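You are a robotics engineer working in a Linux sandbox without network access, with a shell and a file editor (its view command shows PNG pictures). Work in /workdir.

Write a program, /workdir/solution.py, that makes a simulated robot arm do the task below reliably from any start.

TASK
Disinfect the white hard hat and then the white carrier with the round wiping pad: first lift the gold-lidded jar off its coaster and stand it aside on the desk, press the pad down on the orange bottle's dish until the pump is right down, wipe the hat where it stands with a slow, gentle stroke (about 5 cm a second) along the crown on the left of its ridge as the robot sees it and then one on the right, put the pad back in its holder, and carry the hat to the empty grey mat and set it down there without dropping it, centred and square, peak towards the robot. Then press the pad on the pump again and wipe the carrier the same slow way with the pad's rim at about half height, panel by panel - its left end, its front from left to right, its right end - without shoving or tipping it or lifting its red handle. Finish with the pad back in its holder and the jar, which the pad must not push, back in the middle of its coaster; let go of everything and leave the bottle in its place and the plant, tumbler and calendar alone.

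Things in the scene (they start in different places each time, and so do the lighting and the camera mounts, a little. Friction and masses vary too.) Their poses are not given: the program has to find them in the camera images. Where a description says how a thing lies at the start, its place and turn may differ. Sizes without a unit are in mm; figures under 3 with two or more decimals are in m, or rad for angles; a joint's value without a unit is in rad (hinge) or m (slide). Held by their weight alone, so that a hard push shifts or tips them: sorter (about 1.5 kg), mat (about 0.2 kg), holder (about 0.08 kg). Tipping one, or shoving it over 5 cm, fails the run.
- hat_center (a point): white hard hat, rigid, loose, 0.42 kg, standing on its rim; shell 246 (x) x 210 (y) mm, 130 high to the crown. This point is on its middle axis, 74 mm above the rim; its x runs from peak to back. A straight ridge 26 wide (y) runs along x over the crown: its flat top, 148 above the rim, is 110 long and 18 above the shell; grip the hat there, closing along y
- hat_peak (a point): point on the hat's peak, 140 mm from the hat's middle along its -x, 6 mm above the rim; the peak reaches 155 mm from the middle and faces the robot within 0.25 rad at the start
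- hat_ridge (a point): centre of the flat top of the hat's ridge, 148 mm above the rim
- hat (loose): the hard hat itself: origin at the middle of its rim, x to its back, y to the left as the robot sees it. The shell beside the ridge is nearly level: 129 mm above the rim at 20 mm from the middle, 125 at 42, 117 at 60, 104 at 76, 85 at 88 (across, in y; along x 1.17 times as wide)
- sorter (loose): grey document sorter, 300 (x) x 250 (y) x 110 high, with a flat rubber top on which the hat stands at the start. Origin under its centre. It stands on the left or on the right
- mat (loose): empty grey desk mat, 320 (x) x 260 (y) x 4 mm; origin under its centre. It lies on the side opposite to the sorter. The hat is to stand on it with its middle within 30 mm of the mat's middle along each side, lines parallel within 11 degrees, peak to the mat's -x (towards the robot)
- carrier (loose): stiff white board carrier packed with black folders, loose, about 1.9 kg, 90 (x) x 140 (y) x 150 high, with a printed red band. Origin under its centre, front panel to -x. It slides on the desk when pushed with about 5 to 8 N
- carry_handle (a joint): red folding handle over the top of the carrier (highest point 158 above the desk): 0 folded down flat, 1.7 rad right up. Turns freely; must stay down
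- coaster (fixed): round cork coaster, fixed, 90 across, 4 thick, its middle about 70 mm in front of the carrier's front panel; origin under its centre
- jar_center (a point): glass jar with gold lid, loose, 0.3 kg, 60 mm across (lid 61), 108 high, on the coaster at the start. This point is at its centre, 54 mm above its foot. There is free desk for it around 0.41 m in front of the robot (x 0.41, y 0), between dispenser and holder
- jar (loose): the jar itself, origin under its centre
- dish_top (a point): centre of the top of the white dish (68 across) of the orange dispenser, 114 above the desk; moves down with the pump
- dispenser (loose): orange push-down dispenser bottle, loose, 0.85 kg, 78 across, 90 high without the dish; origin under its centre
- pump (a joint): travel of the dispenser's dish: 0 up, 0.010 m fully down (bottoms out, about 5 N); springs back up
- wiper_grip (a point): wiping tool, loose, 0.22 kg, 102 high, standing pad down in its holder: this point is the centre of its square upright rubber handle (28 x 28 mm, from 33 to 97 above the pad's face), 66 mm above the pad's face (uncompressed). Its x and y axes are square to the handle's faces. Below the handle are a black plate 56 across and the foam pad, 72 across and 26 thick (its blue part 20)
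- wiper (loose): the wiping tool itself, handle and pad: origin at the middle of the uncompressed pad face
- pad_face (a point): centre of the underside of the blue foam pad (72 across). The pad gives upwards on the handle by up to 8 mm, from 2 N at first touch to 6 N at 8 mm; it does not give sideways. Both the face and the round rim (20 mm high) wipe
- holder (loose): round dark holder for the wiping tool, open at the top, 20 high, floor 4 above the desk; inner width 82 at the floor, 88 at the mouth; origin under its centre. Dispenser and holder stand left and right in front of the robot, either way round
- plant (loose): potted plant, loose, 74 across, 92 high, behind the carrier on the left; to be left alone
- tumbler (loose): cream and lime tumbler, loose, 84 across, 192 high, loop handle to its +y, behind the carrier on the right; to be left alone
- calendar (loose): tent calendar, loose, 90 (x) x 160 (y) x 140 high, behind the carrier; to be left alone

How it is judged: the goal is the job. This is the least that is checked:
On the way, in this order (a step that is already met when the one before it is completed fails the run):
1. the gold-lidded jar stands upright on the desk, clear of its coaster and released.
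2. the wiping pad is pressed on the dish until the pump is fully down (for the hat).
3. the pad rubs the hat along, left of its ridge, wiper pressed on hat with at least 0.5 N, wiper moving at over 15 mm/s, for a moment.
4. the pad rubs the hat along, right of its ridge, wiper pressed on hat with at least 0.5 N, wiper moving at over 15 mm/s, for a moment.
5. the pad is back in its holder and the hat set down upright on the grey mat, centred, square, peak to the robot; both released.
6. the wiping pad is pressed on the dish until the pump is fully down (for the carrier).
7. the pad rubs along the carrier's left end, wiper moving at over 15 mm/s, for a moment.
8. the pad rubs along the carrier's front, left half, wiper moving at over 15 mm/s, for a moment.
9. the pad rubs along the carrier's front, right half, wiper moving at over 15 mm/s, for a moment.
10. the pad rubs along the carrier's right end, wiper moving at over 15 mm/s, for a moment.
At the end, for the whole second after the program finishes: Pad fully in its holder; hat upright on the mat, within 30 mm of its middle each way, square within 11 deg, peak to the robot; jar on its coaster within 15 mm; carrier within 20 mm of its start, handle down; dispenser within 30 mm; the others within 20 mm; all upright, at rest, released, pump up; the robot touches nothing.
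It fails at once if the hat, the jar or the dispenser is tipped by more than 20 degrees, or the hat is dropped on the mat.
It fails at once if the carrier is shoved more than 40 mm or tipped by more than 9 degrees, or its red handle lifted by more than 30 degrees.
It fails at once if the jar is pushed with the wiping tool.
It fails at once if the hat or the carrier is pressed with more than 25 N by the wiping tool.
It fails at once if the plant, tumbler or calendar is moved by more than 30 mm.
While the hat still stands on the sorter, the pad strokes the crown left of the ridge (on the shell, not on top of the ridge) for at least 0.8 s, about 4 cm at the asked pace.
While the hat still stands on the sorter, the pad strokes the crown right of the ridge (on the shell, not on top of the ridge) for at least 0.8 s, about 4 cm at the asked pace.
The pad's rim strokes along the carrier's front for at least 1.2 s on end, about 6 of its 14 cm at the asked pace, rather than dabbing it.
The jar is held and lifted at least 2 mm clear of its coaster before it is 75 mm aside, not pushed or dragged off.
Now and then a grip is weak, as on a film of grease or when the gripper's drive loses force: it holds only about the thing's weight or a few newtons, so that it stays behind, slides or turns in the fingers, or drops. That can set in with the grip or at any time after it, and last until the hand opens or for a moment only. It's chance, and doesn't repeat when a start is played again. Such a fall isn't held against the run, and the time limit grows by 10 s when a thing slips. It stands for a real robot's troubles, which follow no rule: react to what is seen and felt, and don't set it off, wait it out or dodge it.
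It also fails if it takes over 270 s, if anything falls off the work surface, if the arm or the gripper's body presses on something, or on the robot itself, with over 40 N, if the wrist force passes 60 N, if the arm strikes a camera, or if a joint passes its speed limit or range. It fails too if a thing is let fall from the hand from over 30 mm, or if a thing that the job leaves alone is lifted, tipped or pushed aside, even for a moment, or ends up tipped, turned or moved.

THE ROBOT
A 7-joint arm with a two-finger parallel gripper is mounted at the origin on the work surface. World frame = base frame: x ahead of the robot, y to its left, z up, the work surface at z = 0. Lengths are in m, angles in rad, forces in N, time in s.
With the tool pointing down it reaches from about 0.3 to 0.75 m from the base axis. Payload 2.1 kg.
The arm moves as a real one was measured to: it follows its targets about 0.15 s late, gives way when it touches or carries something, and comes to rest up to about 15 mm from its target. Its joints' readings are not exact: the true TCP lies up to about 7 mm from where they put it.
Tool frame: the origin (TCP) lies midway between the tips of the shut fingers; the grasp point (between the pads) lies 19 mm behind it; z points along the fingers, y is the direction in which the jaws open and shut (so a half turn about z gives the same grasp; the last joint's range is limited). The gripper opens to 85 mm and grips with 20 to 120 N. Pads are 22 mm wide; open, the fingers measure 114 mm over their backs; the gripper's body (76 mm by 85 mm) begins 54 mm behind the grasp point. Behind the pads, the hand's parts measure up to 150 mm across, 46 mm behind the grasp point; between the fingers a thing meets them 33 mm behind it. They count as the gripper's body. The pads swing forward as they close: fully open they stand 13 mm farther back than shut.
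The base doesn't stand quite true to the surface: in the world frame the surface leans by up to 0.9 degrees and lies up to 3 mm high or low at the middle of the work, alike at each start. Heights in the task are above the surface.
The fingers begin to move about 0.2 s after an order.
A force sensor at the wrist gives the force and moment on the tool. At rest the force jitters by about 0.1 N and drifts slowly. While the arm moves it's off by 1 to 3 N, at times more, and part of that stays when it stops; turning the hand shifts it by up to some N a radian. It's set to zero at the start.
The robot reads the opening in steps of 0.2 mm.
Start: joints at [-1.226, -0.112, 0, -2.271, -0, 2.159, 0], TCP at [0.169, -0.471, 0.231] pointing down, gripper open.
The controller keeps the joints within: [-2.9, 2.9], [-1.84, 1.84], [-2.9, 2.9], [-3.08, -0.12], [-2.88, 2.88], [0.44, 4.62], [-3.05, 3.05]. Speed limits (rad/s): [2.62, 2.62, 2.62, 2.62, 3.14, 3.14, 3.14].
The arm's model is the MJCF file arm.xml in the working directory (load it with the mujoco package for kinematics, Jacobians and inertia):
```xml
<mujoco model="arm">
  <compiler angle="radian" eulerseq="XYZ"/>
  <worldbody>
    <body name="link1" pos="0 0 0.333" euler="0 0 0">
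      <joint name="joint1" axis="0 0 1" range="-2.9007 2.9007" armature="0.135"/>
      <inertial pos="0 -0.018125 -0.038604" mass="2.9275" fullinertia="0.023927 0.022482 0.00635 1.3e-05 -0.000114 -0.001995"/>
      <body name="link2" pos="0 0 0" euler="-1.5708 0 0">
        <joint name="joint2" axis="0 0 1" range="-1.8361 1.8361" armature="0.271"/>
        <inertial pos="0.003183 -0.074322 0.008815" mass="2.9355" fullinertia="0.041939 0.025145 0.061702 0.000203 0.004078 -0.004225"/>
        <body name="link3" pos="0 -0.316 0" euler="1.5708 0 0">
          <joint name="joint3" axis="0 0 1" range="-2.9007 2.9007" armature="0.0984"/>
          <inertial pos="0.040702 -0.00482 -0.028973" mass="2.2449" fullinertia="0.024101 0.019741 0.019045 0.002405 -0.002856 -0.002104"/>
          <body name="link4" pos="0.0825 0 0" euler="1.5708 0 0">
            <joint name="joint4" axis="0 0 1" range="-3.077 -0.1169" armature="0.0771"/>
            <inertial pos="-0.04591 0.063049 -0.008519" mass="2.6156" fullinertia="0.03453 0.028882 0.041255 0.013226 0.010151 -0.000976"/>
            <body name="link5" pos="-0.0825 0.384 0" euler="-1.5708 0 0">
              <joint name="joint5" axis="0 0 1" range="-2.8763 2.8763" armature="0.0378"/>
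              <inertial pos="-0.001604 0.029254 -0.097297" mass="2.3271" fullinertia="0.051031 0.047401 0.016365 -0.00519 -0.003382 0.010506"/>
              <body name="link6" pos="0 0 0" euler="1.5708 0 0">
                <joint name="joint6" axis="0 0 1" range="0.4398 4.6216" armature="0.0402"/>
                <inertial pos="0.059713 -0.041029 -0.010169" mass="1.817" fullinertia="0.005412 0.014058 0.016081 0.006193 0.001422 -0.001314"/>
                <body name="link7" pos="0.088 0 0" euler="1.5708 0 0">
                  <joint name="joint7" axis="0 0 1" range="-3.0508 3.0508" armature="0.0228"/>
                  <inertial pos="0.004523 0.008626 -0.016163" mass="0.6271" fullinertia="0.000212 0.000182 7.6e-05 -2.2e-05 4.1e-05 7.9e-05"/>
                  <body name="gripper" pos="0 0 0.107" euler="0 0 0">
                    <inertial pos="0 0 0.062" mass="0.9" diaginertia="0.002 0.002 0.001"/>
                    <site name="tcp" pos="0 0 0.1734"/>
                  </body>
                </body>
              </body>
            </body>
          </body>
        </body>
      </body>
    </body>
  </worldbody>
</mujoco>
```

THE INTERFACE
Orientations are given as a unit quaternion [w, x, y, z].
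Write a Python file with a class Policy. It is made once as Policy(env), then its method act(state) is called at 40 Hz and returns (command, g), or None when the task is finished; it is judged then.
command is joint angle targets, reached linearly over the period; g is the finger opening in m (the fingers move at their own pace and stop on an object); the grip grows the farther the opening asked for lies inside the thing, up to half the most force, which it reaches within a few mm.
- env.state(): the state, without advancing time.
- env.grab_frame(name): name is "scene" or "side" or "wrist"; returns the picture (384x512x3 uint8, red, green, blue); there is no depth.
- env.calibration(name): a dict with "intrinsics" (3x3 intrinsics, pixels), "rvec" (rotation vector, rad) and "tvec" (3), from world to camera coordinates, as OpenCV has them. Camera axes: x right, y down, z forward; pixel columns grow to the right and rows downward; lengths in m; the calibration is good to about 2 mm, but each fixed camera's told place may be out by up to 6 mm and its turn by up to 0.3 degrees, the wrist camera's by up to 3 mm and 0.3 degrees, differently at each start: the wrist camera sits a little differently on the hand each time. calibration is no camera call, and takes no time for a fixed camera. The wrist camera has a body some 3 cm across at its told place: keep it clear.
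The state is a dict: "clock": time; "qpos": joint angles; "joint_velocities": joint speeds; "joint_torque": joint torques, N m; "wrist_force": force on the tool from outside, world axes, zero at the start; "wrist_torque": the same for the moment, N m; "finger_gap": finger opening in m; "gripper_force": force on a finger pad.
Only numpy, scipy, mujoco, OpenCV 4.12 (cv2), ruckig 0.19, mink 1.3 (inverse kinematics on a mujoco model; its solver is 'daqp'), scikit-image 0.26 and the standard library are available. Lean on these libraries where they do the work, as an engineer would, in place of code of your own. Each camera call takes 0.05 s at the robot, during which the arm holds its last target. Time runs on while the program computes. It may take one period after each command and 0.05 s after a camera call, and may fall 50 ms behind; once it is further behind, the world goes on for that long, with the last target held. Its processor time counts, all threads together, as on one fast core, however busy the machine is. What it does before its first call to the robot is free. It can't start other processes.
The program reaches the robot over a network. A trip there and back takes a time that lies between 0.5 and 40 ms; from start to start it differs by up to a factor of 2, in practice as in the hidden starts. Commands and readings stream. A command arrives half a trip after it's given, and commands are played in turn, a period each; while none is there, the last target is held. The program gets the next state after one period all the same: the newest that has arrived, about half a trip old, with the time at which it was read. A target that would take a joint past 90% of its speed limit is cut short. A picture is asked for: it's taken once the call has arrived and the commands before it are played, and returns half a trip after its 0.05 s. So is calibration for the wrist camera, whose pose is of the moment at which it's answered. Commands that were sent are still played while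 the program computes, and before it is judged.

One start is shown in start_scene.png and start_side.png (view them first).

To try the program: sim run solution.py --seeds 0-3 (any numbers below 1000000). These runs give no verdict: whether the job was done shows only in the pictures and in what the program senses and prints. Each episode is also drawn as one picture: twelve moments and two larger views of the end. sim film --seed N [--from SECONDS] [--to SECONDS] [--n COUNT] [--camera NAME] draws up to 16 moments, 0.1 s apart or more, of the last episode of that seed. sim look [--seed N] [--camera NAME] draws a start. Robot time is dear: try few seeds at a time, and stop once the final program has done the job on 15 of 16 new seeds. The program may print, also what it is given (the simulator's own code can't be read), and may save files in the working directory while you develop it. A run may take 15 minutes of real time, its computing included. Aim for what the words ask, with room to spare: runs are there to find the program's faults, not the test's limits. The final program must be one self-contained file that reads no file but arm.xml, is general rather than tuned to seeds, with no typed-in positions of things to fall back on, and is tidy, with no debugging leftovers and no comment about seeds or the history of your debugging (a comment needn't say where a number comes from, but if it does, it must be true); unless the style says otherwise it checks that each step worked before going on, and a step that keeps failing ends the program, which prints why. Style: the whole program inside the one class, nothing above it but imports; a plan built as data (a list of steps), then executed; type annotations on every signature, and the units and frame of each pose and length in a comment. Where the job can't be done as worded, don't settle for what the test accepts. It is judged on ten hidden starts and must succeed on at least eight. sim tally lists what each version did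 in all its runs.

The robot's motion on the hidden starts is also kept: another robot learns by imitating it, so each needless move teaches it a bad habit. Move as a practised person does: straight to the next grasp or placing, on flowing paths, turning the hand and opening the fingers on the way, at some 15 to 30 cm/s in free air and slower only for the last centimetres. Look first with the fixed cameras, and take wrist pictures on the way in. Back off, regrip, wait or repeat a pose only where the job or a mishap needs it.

View /workdir/start_scene.png

View /workdir/start_side.png

```bash
cd /workdir; ls -la; sim --help; sim run --help; sim look --help; sim film --help; nproc; python -V
```

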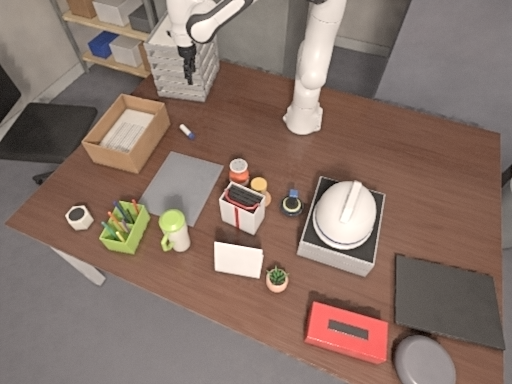

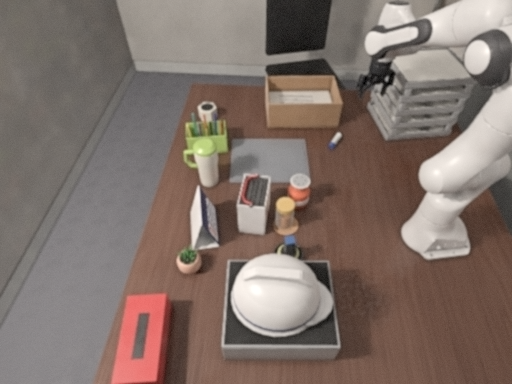

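```text
total 536
drwxr-xr-x  3 agent agent   4096 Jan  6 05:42 .
drwxr-xr-x 23 root  root    4096 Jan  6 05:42 ..
-rw-r--r--  1 agent agent   2521 Jan  1  1970 arm.xml
drwxr-xr-x  2 agent agent   4096 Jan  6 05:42 pics
-rw-r--r--  1 agent agent 269741 Jan  1  1970 start_scene.png
-rw-r--r--  1 agent agent 261504 Jan  1  1970 start_side.png
usage: sim [-h] {run,look,film,tally} ...

positional arguments:
  {run,look,film,tally}

options:
  -h, --help            show this help message and exit
usage: sim run [-h] [--seeds SEEDS] [--film] program

positional arguments:
  program

options:
  -h, --help     show this help message and exit
  --seeds SEEDS
  --film
usage: sim look [-h] [--seed SEED] [--camera CAMERA]

options:
  -h, --help       show this help message and exit
  --seed SEED
  --camera CAMERA
usage: sim film [-h] [--seed SEED] [--from START] [--to STOP] [--n N]
                [--camera CAMERA]

options:
  -h, --help       show this help message and exit
  --seed SEED
  --from START
  --to STOP
  --n N
  --camera CAMERA
4
Python 3.13.15
```

```bash
cd /workdir; sim look --seed 1; sim look --seed 2 --camera wrist; sim look --seed 2 --camera side;  ls -la . pics; sim tally; python -c "import matplotlib, PIL"; pip list 2>/dev/null
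```

```text
picture: /workdir/pics/look_1.png
picture: /workdir/pics/look_2.png
picture: /workdir/pics/look_3.png
.:
total 536
drwxr-xr-x  3 agent agent   4096 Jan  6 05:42 .
drwxr-xr-x 23 root  root    4096 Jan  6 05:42 ..
-rw-r--r--  1 agent agent   2521 Jan  1  1970 arm.xml
drwxr-xr-x  2 agent agent   4096 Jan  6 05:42 pics
-rw-r--r--  1 agent agent 269741 Jan  1  1970 start_scene.png
-rw-r--r--  1 agent agent 261504 Jan  1  1970 start_side.png

pics:
total 764
drwxr-xr-x 2 agent agent   4096 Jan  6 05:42 .
drwxr-xr-x 3 agent agent   4096 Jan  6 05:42 ..
-rw-r--r-- 1 agent agent 272724 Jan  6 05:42 look_1.png
-rw-r--r-- 1 agent agent 239848 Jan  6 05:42 look_2.png
-rw-r--r-- 1 agent agent 257778 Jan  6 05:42 look_3.png
no runs yet
Traceback (most recent call last):
  File "<string>", line 1, in <module>
    import matplotlib, PIL
ModuleNotFoundError: No module named 'matplotlib'
```

View /workdir/pics/look_1.png

View /workdir/pics/look_2.png

View /workdir/pics/look_3.png

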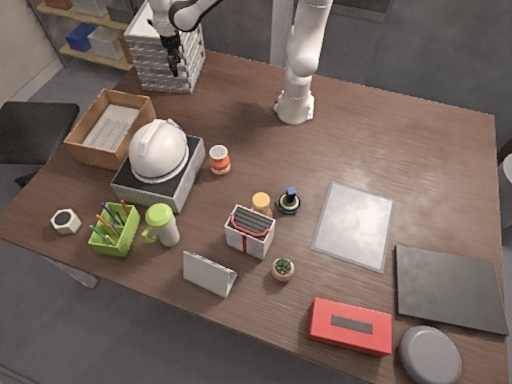

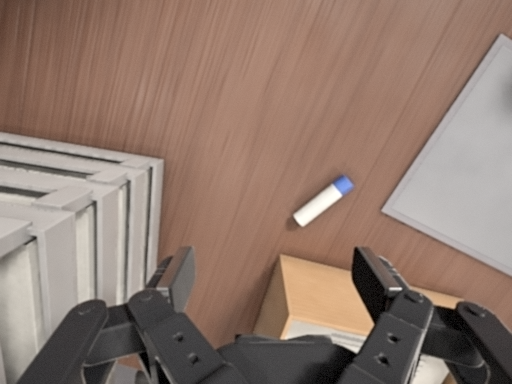

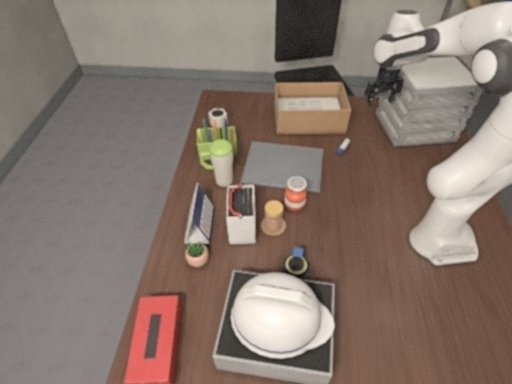

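```bash
cd /workdir; mkdir -p data dev; cat > dev/probe0.py <<'E'
import numpy as np, pickle, os, glob
class Policy:
    def __init__(s, env):
        s.env=env
    def act(s, st):
        d={'st':st}
        for n in ('scene','side','wrist'):
            d[n]=(s.env.grab_frame(n), s.env.calibration(n))
        k=len(glob.glob('data/p0_*.pkl'))
        import hashlib
        h=hashlib.md5(d['scene'][0].tobytes()).hexdigest()[:6]
        pickle.dump(d,open(f'data/p0_{h}.pkl','wb'))
        print(h, st, {n:d[n][1] for n in ('scene','side','wrist')})
        return None
E
time sim run dev/probe0.py --seeds 0-1; ls data pics
```

```text
seed 0: ran (1.48 s)
  peaks (forces smoothed over 0.04 s; joint_speed as a share of its limit): {'wrist_N': 0.08, 'joint_speed': 0.0}
  printed:
    379f74 {'clock': 0.0, 'qpos': array([-1.22600975e+00, -1.07776181e-01,  1.87036958e-05, -2.27010349e+00,
            4.70912298e-08,  2.15922144e+00,  1.86184341e-05]), 'joint_velocities': array([-0.00275012, -0.00076044, -0.00207415,  0.00014235,  0.00127432,
            0.00394254, -0.00060393]), 'joint_torque': array([ -0.13444913, -27.43207278,  -0.21028552,  23.36133424,
             0.66411205,   2.51904689,  -0.03276165]), 'wrist_force': array([0., 0., 0.]), 'wrist_torque': array([-0.00170759, -0.00110453, -0.00256848]), 'gripper_force': 0.0, 'finger_gap': 0.085332} {'scene': {'intrinsics': array([[323.96360876,   0.        , 252.95605246],
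           [  0.        , 323.96360876, 190.87971298],
           [  0.        ,   0.        ,   1.        ]]), 'rvec': array([ 1.52001523,  2.29149499, -0.64756759]), 'tvec': array([ 0.21791215, -0.35778785,  1.55531167])}, 'side': {'intrinsics': array([[358.6080628 ,   0.        , 264.39974227],
           [  0.        , 358.6080628 , 196.39105482],
           [  0.        ,   0.        ,   1.        ]]), 'rvec': array([ 0.09680207, -2.93167314,  1.0970403 ]), 'tvec': array([0.5774375 , 0.14971887, 1.23386726])}, 'wrist': {'intrinsics': array([[272.8474536 ,   0.        , 258.90387028],
           [  0.        , 272.8474536 , 191.74866949],
           [  0.        ,   0.        ,   1.        ]]), 'rvec': array([-2.79305401, -0.48512307, -0.07680935]), 'tvec': array([ 0.00678922, -0.51612033,  0.22715039])}}
seed 1: ran (1.47 s)
  peaks (forces smoothed over 0.04 s; joint_speed as a share of its limit): {'wrist_N': 0.08, 'joint_speed': 0.0}
  printed:
    39e9e6 {'clock': 0.0, 'qpos': array([-1.22599792e+00, -1.07765340e-01,  2.20622757e-06, -2.27011526e+00,
            3.38881593e-06,  2.15925273e+00, -4.76369068e-06]), 'joint_velocities': array([-0.00237559,  0.00019074,  0.00281236,  0.00235807,  0.00159582,
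            0.00199842,  0.00012985]), 'joint_torque': array([ -0.12997792, -27.39880272,  -0.19429139,  23.40093853,
             0.69374861,   2.53182492,  -0.03328257]), 'wrist_force': array([0., 0., 0.]), 'wrist_torque': array([ 0.0025346 , -0.00579906,  0.00171571]), 'gripper_force': 0.0, 'finger_gap': 0.085332} {'scene': {'intrinsics': array([[323.96360876,   0.        , 252.95605246],
           [  0.        , 323.96360876, 190.87971298],
           [  0.        ,   0.        ,   1.        ]]), 'rvec': array([ 1.56793169,  2.24246375, -0.64238736]), 'tvec': array([ 0.18482384, -0.37238193,  1.52772631])}, 'side': {'intrinsics': array([[358.6080628 ,   0.        , 264.39974227],
           [  0.        , 358.6080628 , 196.39105482],
           [  0.        ,   0.        ,   1.        ]]), 'rvec': array([ 0.02700133, -2.92399705,  1.08288169]), 'tvec': array([0.58030273, 0.11384573, 1.256569  ])}, 'wrist': {'intrinsics': array([[272.8474536 ,   0.        , 258.90387028],
           [  0.        , 272.8474536 , 191.74866949],
           [  0.        ,   0.        ,   1.        ]]), 'rvec': array([-2.79305402, -0.48512315, -0.07680927]), 'tvec': array([ 0.00678522, -0.51612075,  0.22715051])}}
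2 run
data:
p0_379f74.pkl
p0_39e9e6.pkl

pics:
look_1.png
look_2.png
look_3.png

real	0m2.948s
user	0m0.027s
sys	0m0.000s
```

```bash
cd /workdir; sed -i "s/print(h, st.*/print(h)/" dev/probe0.py; sim run dev/probe0.py --seeds 2-11 | grep -A3 '^seed' | grep -v -e peaks -e printed | paste - - | tee data/map0.txt
cat > dev/u.py <<'E'
import numpy as np, cv2, pickle, mujoco
def cam(c):
    R=cv2.Rodrigues(np.array(c['rvec']))[0]; t=np.array(c['tvec']); return np.array(c['intrinsics']),R,t
def ortho(img,c,z=0,x=(0.2,0.9),y=(-0.6,0.6),res=0.0015):
    K,R,t=cam(c)
    X,Y=np.meshgrid(np.arange(x[1],x[0],-res),np.arange(y[1],y[0],-res),indexing='ij')
    P=np.stack([X,Y,np.full_like(X,z)],-1)@R.T+t
    uv=P@K.T; uv=(uv[...,:2]/uv[...,2:]).astype('f4')
    return cv2.remap(img,uv[...,0],uv[...,1],cv2.INTER_CUBIC)
def save(n,img): cv2.imwrite(n,np.ascontiguousarray(img[...,::-1]))
E
cat > dev/a.py <<'E'
import sys; sys.path.insert(0,'dev')
from u import *
d=pickle.load(open('data/p0_379f74.pkl','rb'))
for n in ('scene','side','wrist'):
    K,R,t=cam(d[n][1]); print(n,-R.T@t,R[2])
m=mujoco.MjModel.from_xml_path('arm.xml'); D=mujoco.MjData(m); D.qpos[:]=d['st']['qpos']; mujoco.mj_forward(m,D)
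p=D.site_xpos[0]; Rt=D.site_xmat[0].reshape(3,3); print(p,Rt)
print(Rt.T@(-R.T@t-p), Rt.T@R.T)
E
python dev/a.py
```

```text
seed 2: ran (1.47 s)	    b799ec
seed 3: ran (1.47 s)	    3f0fdf
seed 4: ran (1.47 s)	    5dfeea
seed 5: ran (1.48 s)	    4459f9
seed 6: ran (1.47 s)	    4439d4
seed 7: ran (1.47 s)	    0e0cc8
seed 8: ran (1.47 s)	    a98ded
seed 9: ran (1.47 s)	    386642
seed 10: ran (1.47 s)	    7db498
seed 11: ran (1.47 s)	    a65edf
scene [1.12992356 0.22155802 1.12635564] [-0.49306102 -0.19512791 -0.84783013]
side [0.54631106 0.7315659  1.02207328] [ 0.0309114  -0.65553128 -0.75453511]
wrist [ 0.13575016 -0.39970775  0.37393742] [ 0.10359437 -0.28734311 -0.95220909]
[ 0.16898233 -0.4704913   0.22972023] [[ 3.37994898e-01 -9.41147362e-01 -1.04480615e-03]
 [-9.41142817e-01 -3.37996513e-01  2.92485161e-03]
 [-3.10585722e-03 -5.27311791e-06 -9.99995177e-01]]
[-0.07829765  0.00735102 -0.14397474] [[ 7.39366692e-04  9.51255607e-01  3.08402698e-01]
 [-9.99999528e-01  8.97722313e-04 -3.71582482e-04]
 [-6.30329903e-04 -3.08402278e-01  9.51255821e-01]]
```

```bash
cd /workdir; i=0; for h in 379f74 39e9e6 $(awk '{print $NF}' data/map0.txt); do mv data/p0_$h.pkl data/s$i.pkl; i=$((i+1)); done
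cat > dev/a.py <<'E'
import sys; sys.path.insert(0,'dev')
from u import *
for n in ('scene','side'):
    ims=[]
    for i in range(12):
        d=pickle.load(open(f'data/s{i}.pkl','rb'))
        ims.append(ortho(*d[n],x=(0.2,0.85),y=(-0.6,0.6),res=0.002))
        K,R,t=cam(d[n][1]); print(n,-R.T@t)
    save(f'pics/o_{n}.png',np.vstack([np.hstack(ims[k:k+3]) for k in range(0,12,3)]))
E
python dev/a.py
```

View /workdir/pics/o_scene.png

View /workdir/pics/o_side.png

```text
scene [1.12992356 0.22155802 1.12635564]
scene [1.13278278 0.20038288 1.08785371]
scene [1.14925618 0.22780306 1.11219647]
scene [1.14847791 0.21235472 1.11337415]
scene [1.14604973 0.23743936 1.11316606]
scene [1.13627946 0.20944107 1.11216469]
scene [1.13159884 0.21580586 1.11886377]
scene [1.12423946 0.20461951 1.08720423]
scene [1.16329748 0.22101925 1.0870487 ]
scene [1.1375157  0.2287554  1.09913006]
scene [1.13310765 0.22656259 1.11050716]
scene [1.12468564 0.23806956 1.11148258]
side [0.54631106 0.7315659  1.02207328]
side [0.54585299 0.74580503 1.03657954]
side [0.54208918 0.74960115 1.05835376]
side [0.52585621 0.75541558 1.02288189]
side [0.56146142 0.71857206 1.0509803 ]
side [0.52886884 0.74246038 1.04197489]
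side [0.54644036 0.73204564 1.03533826]
side [0.52783526 0.72717982 1.04245053]
side [0.56084078 0.73297841 1.06071122]
side [0.55938554 0.74795571 1.04486786]
side [0.56330943 0.75017172 1.06121872]
side [0.55298375 0.72921887 1.06462388]
```

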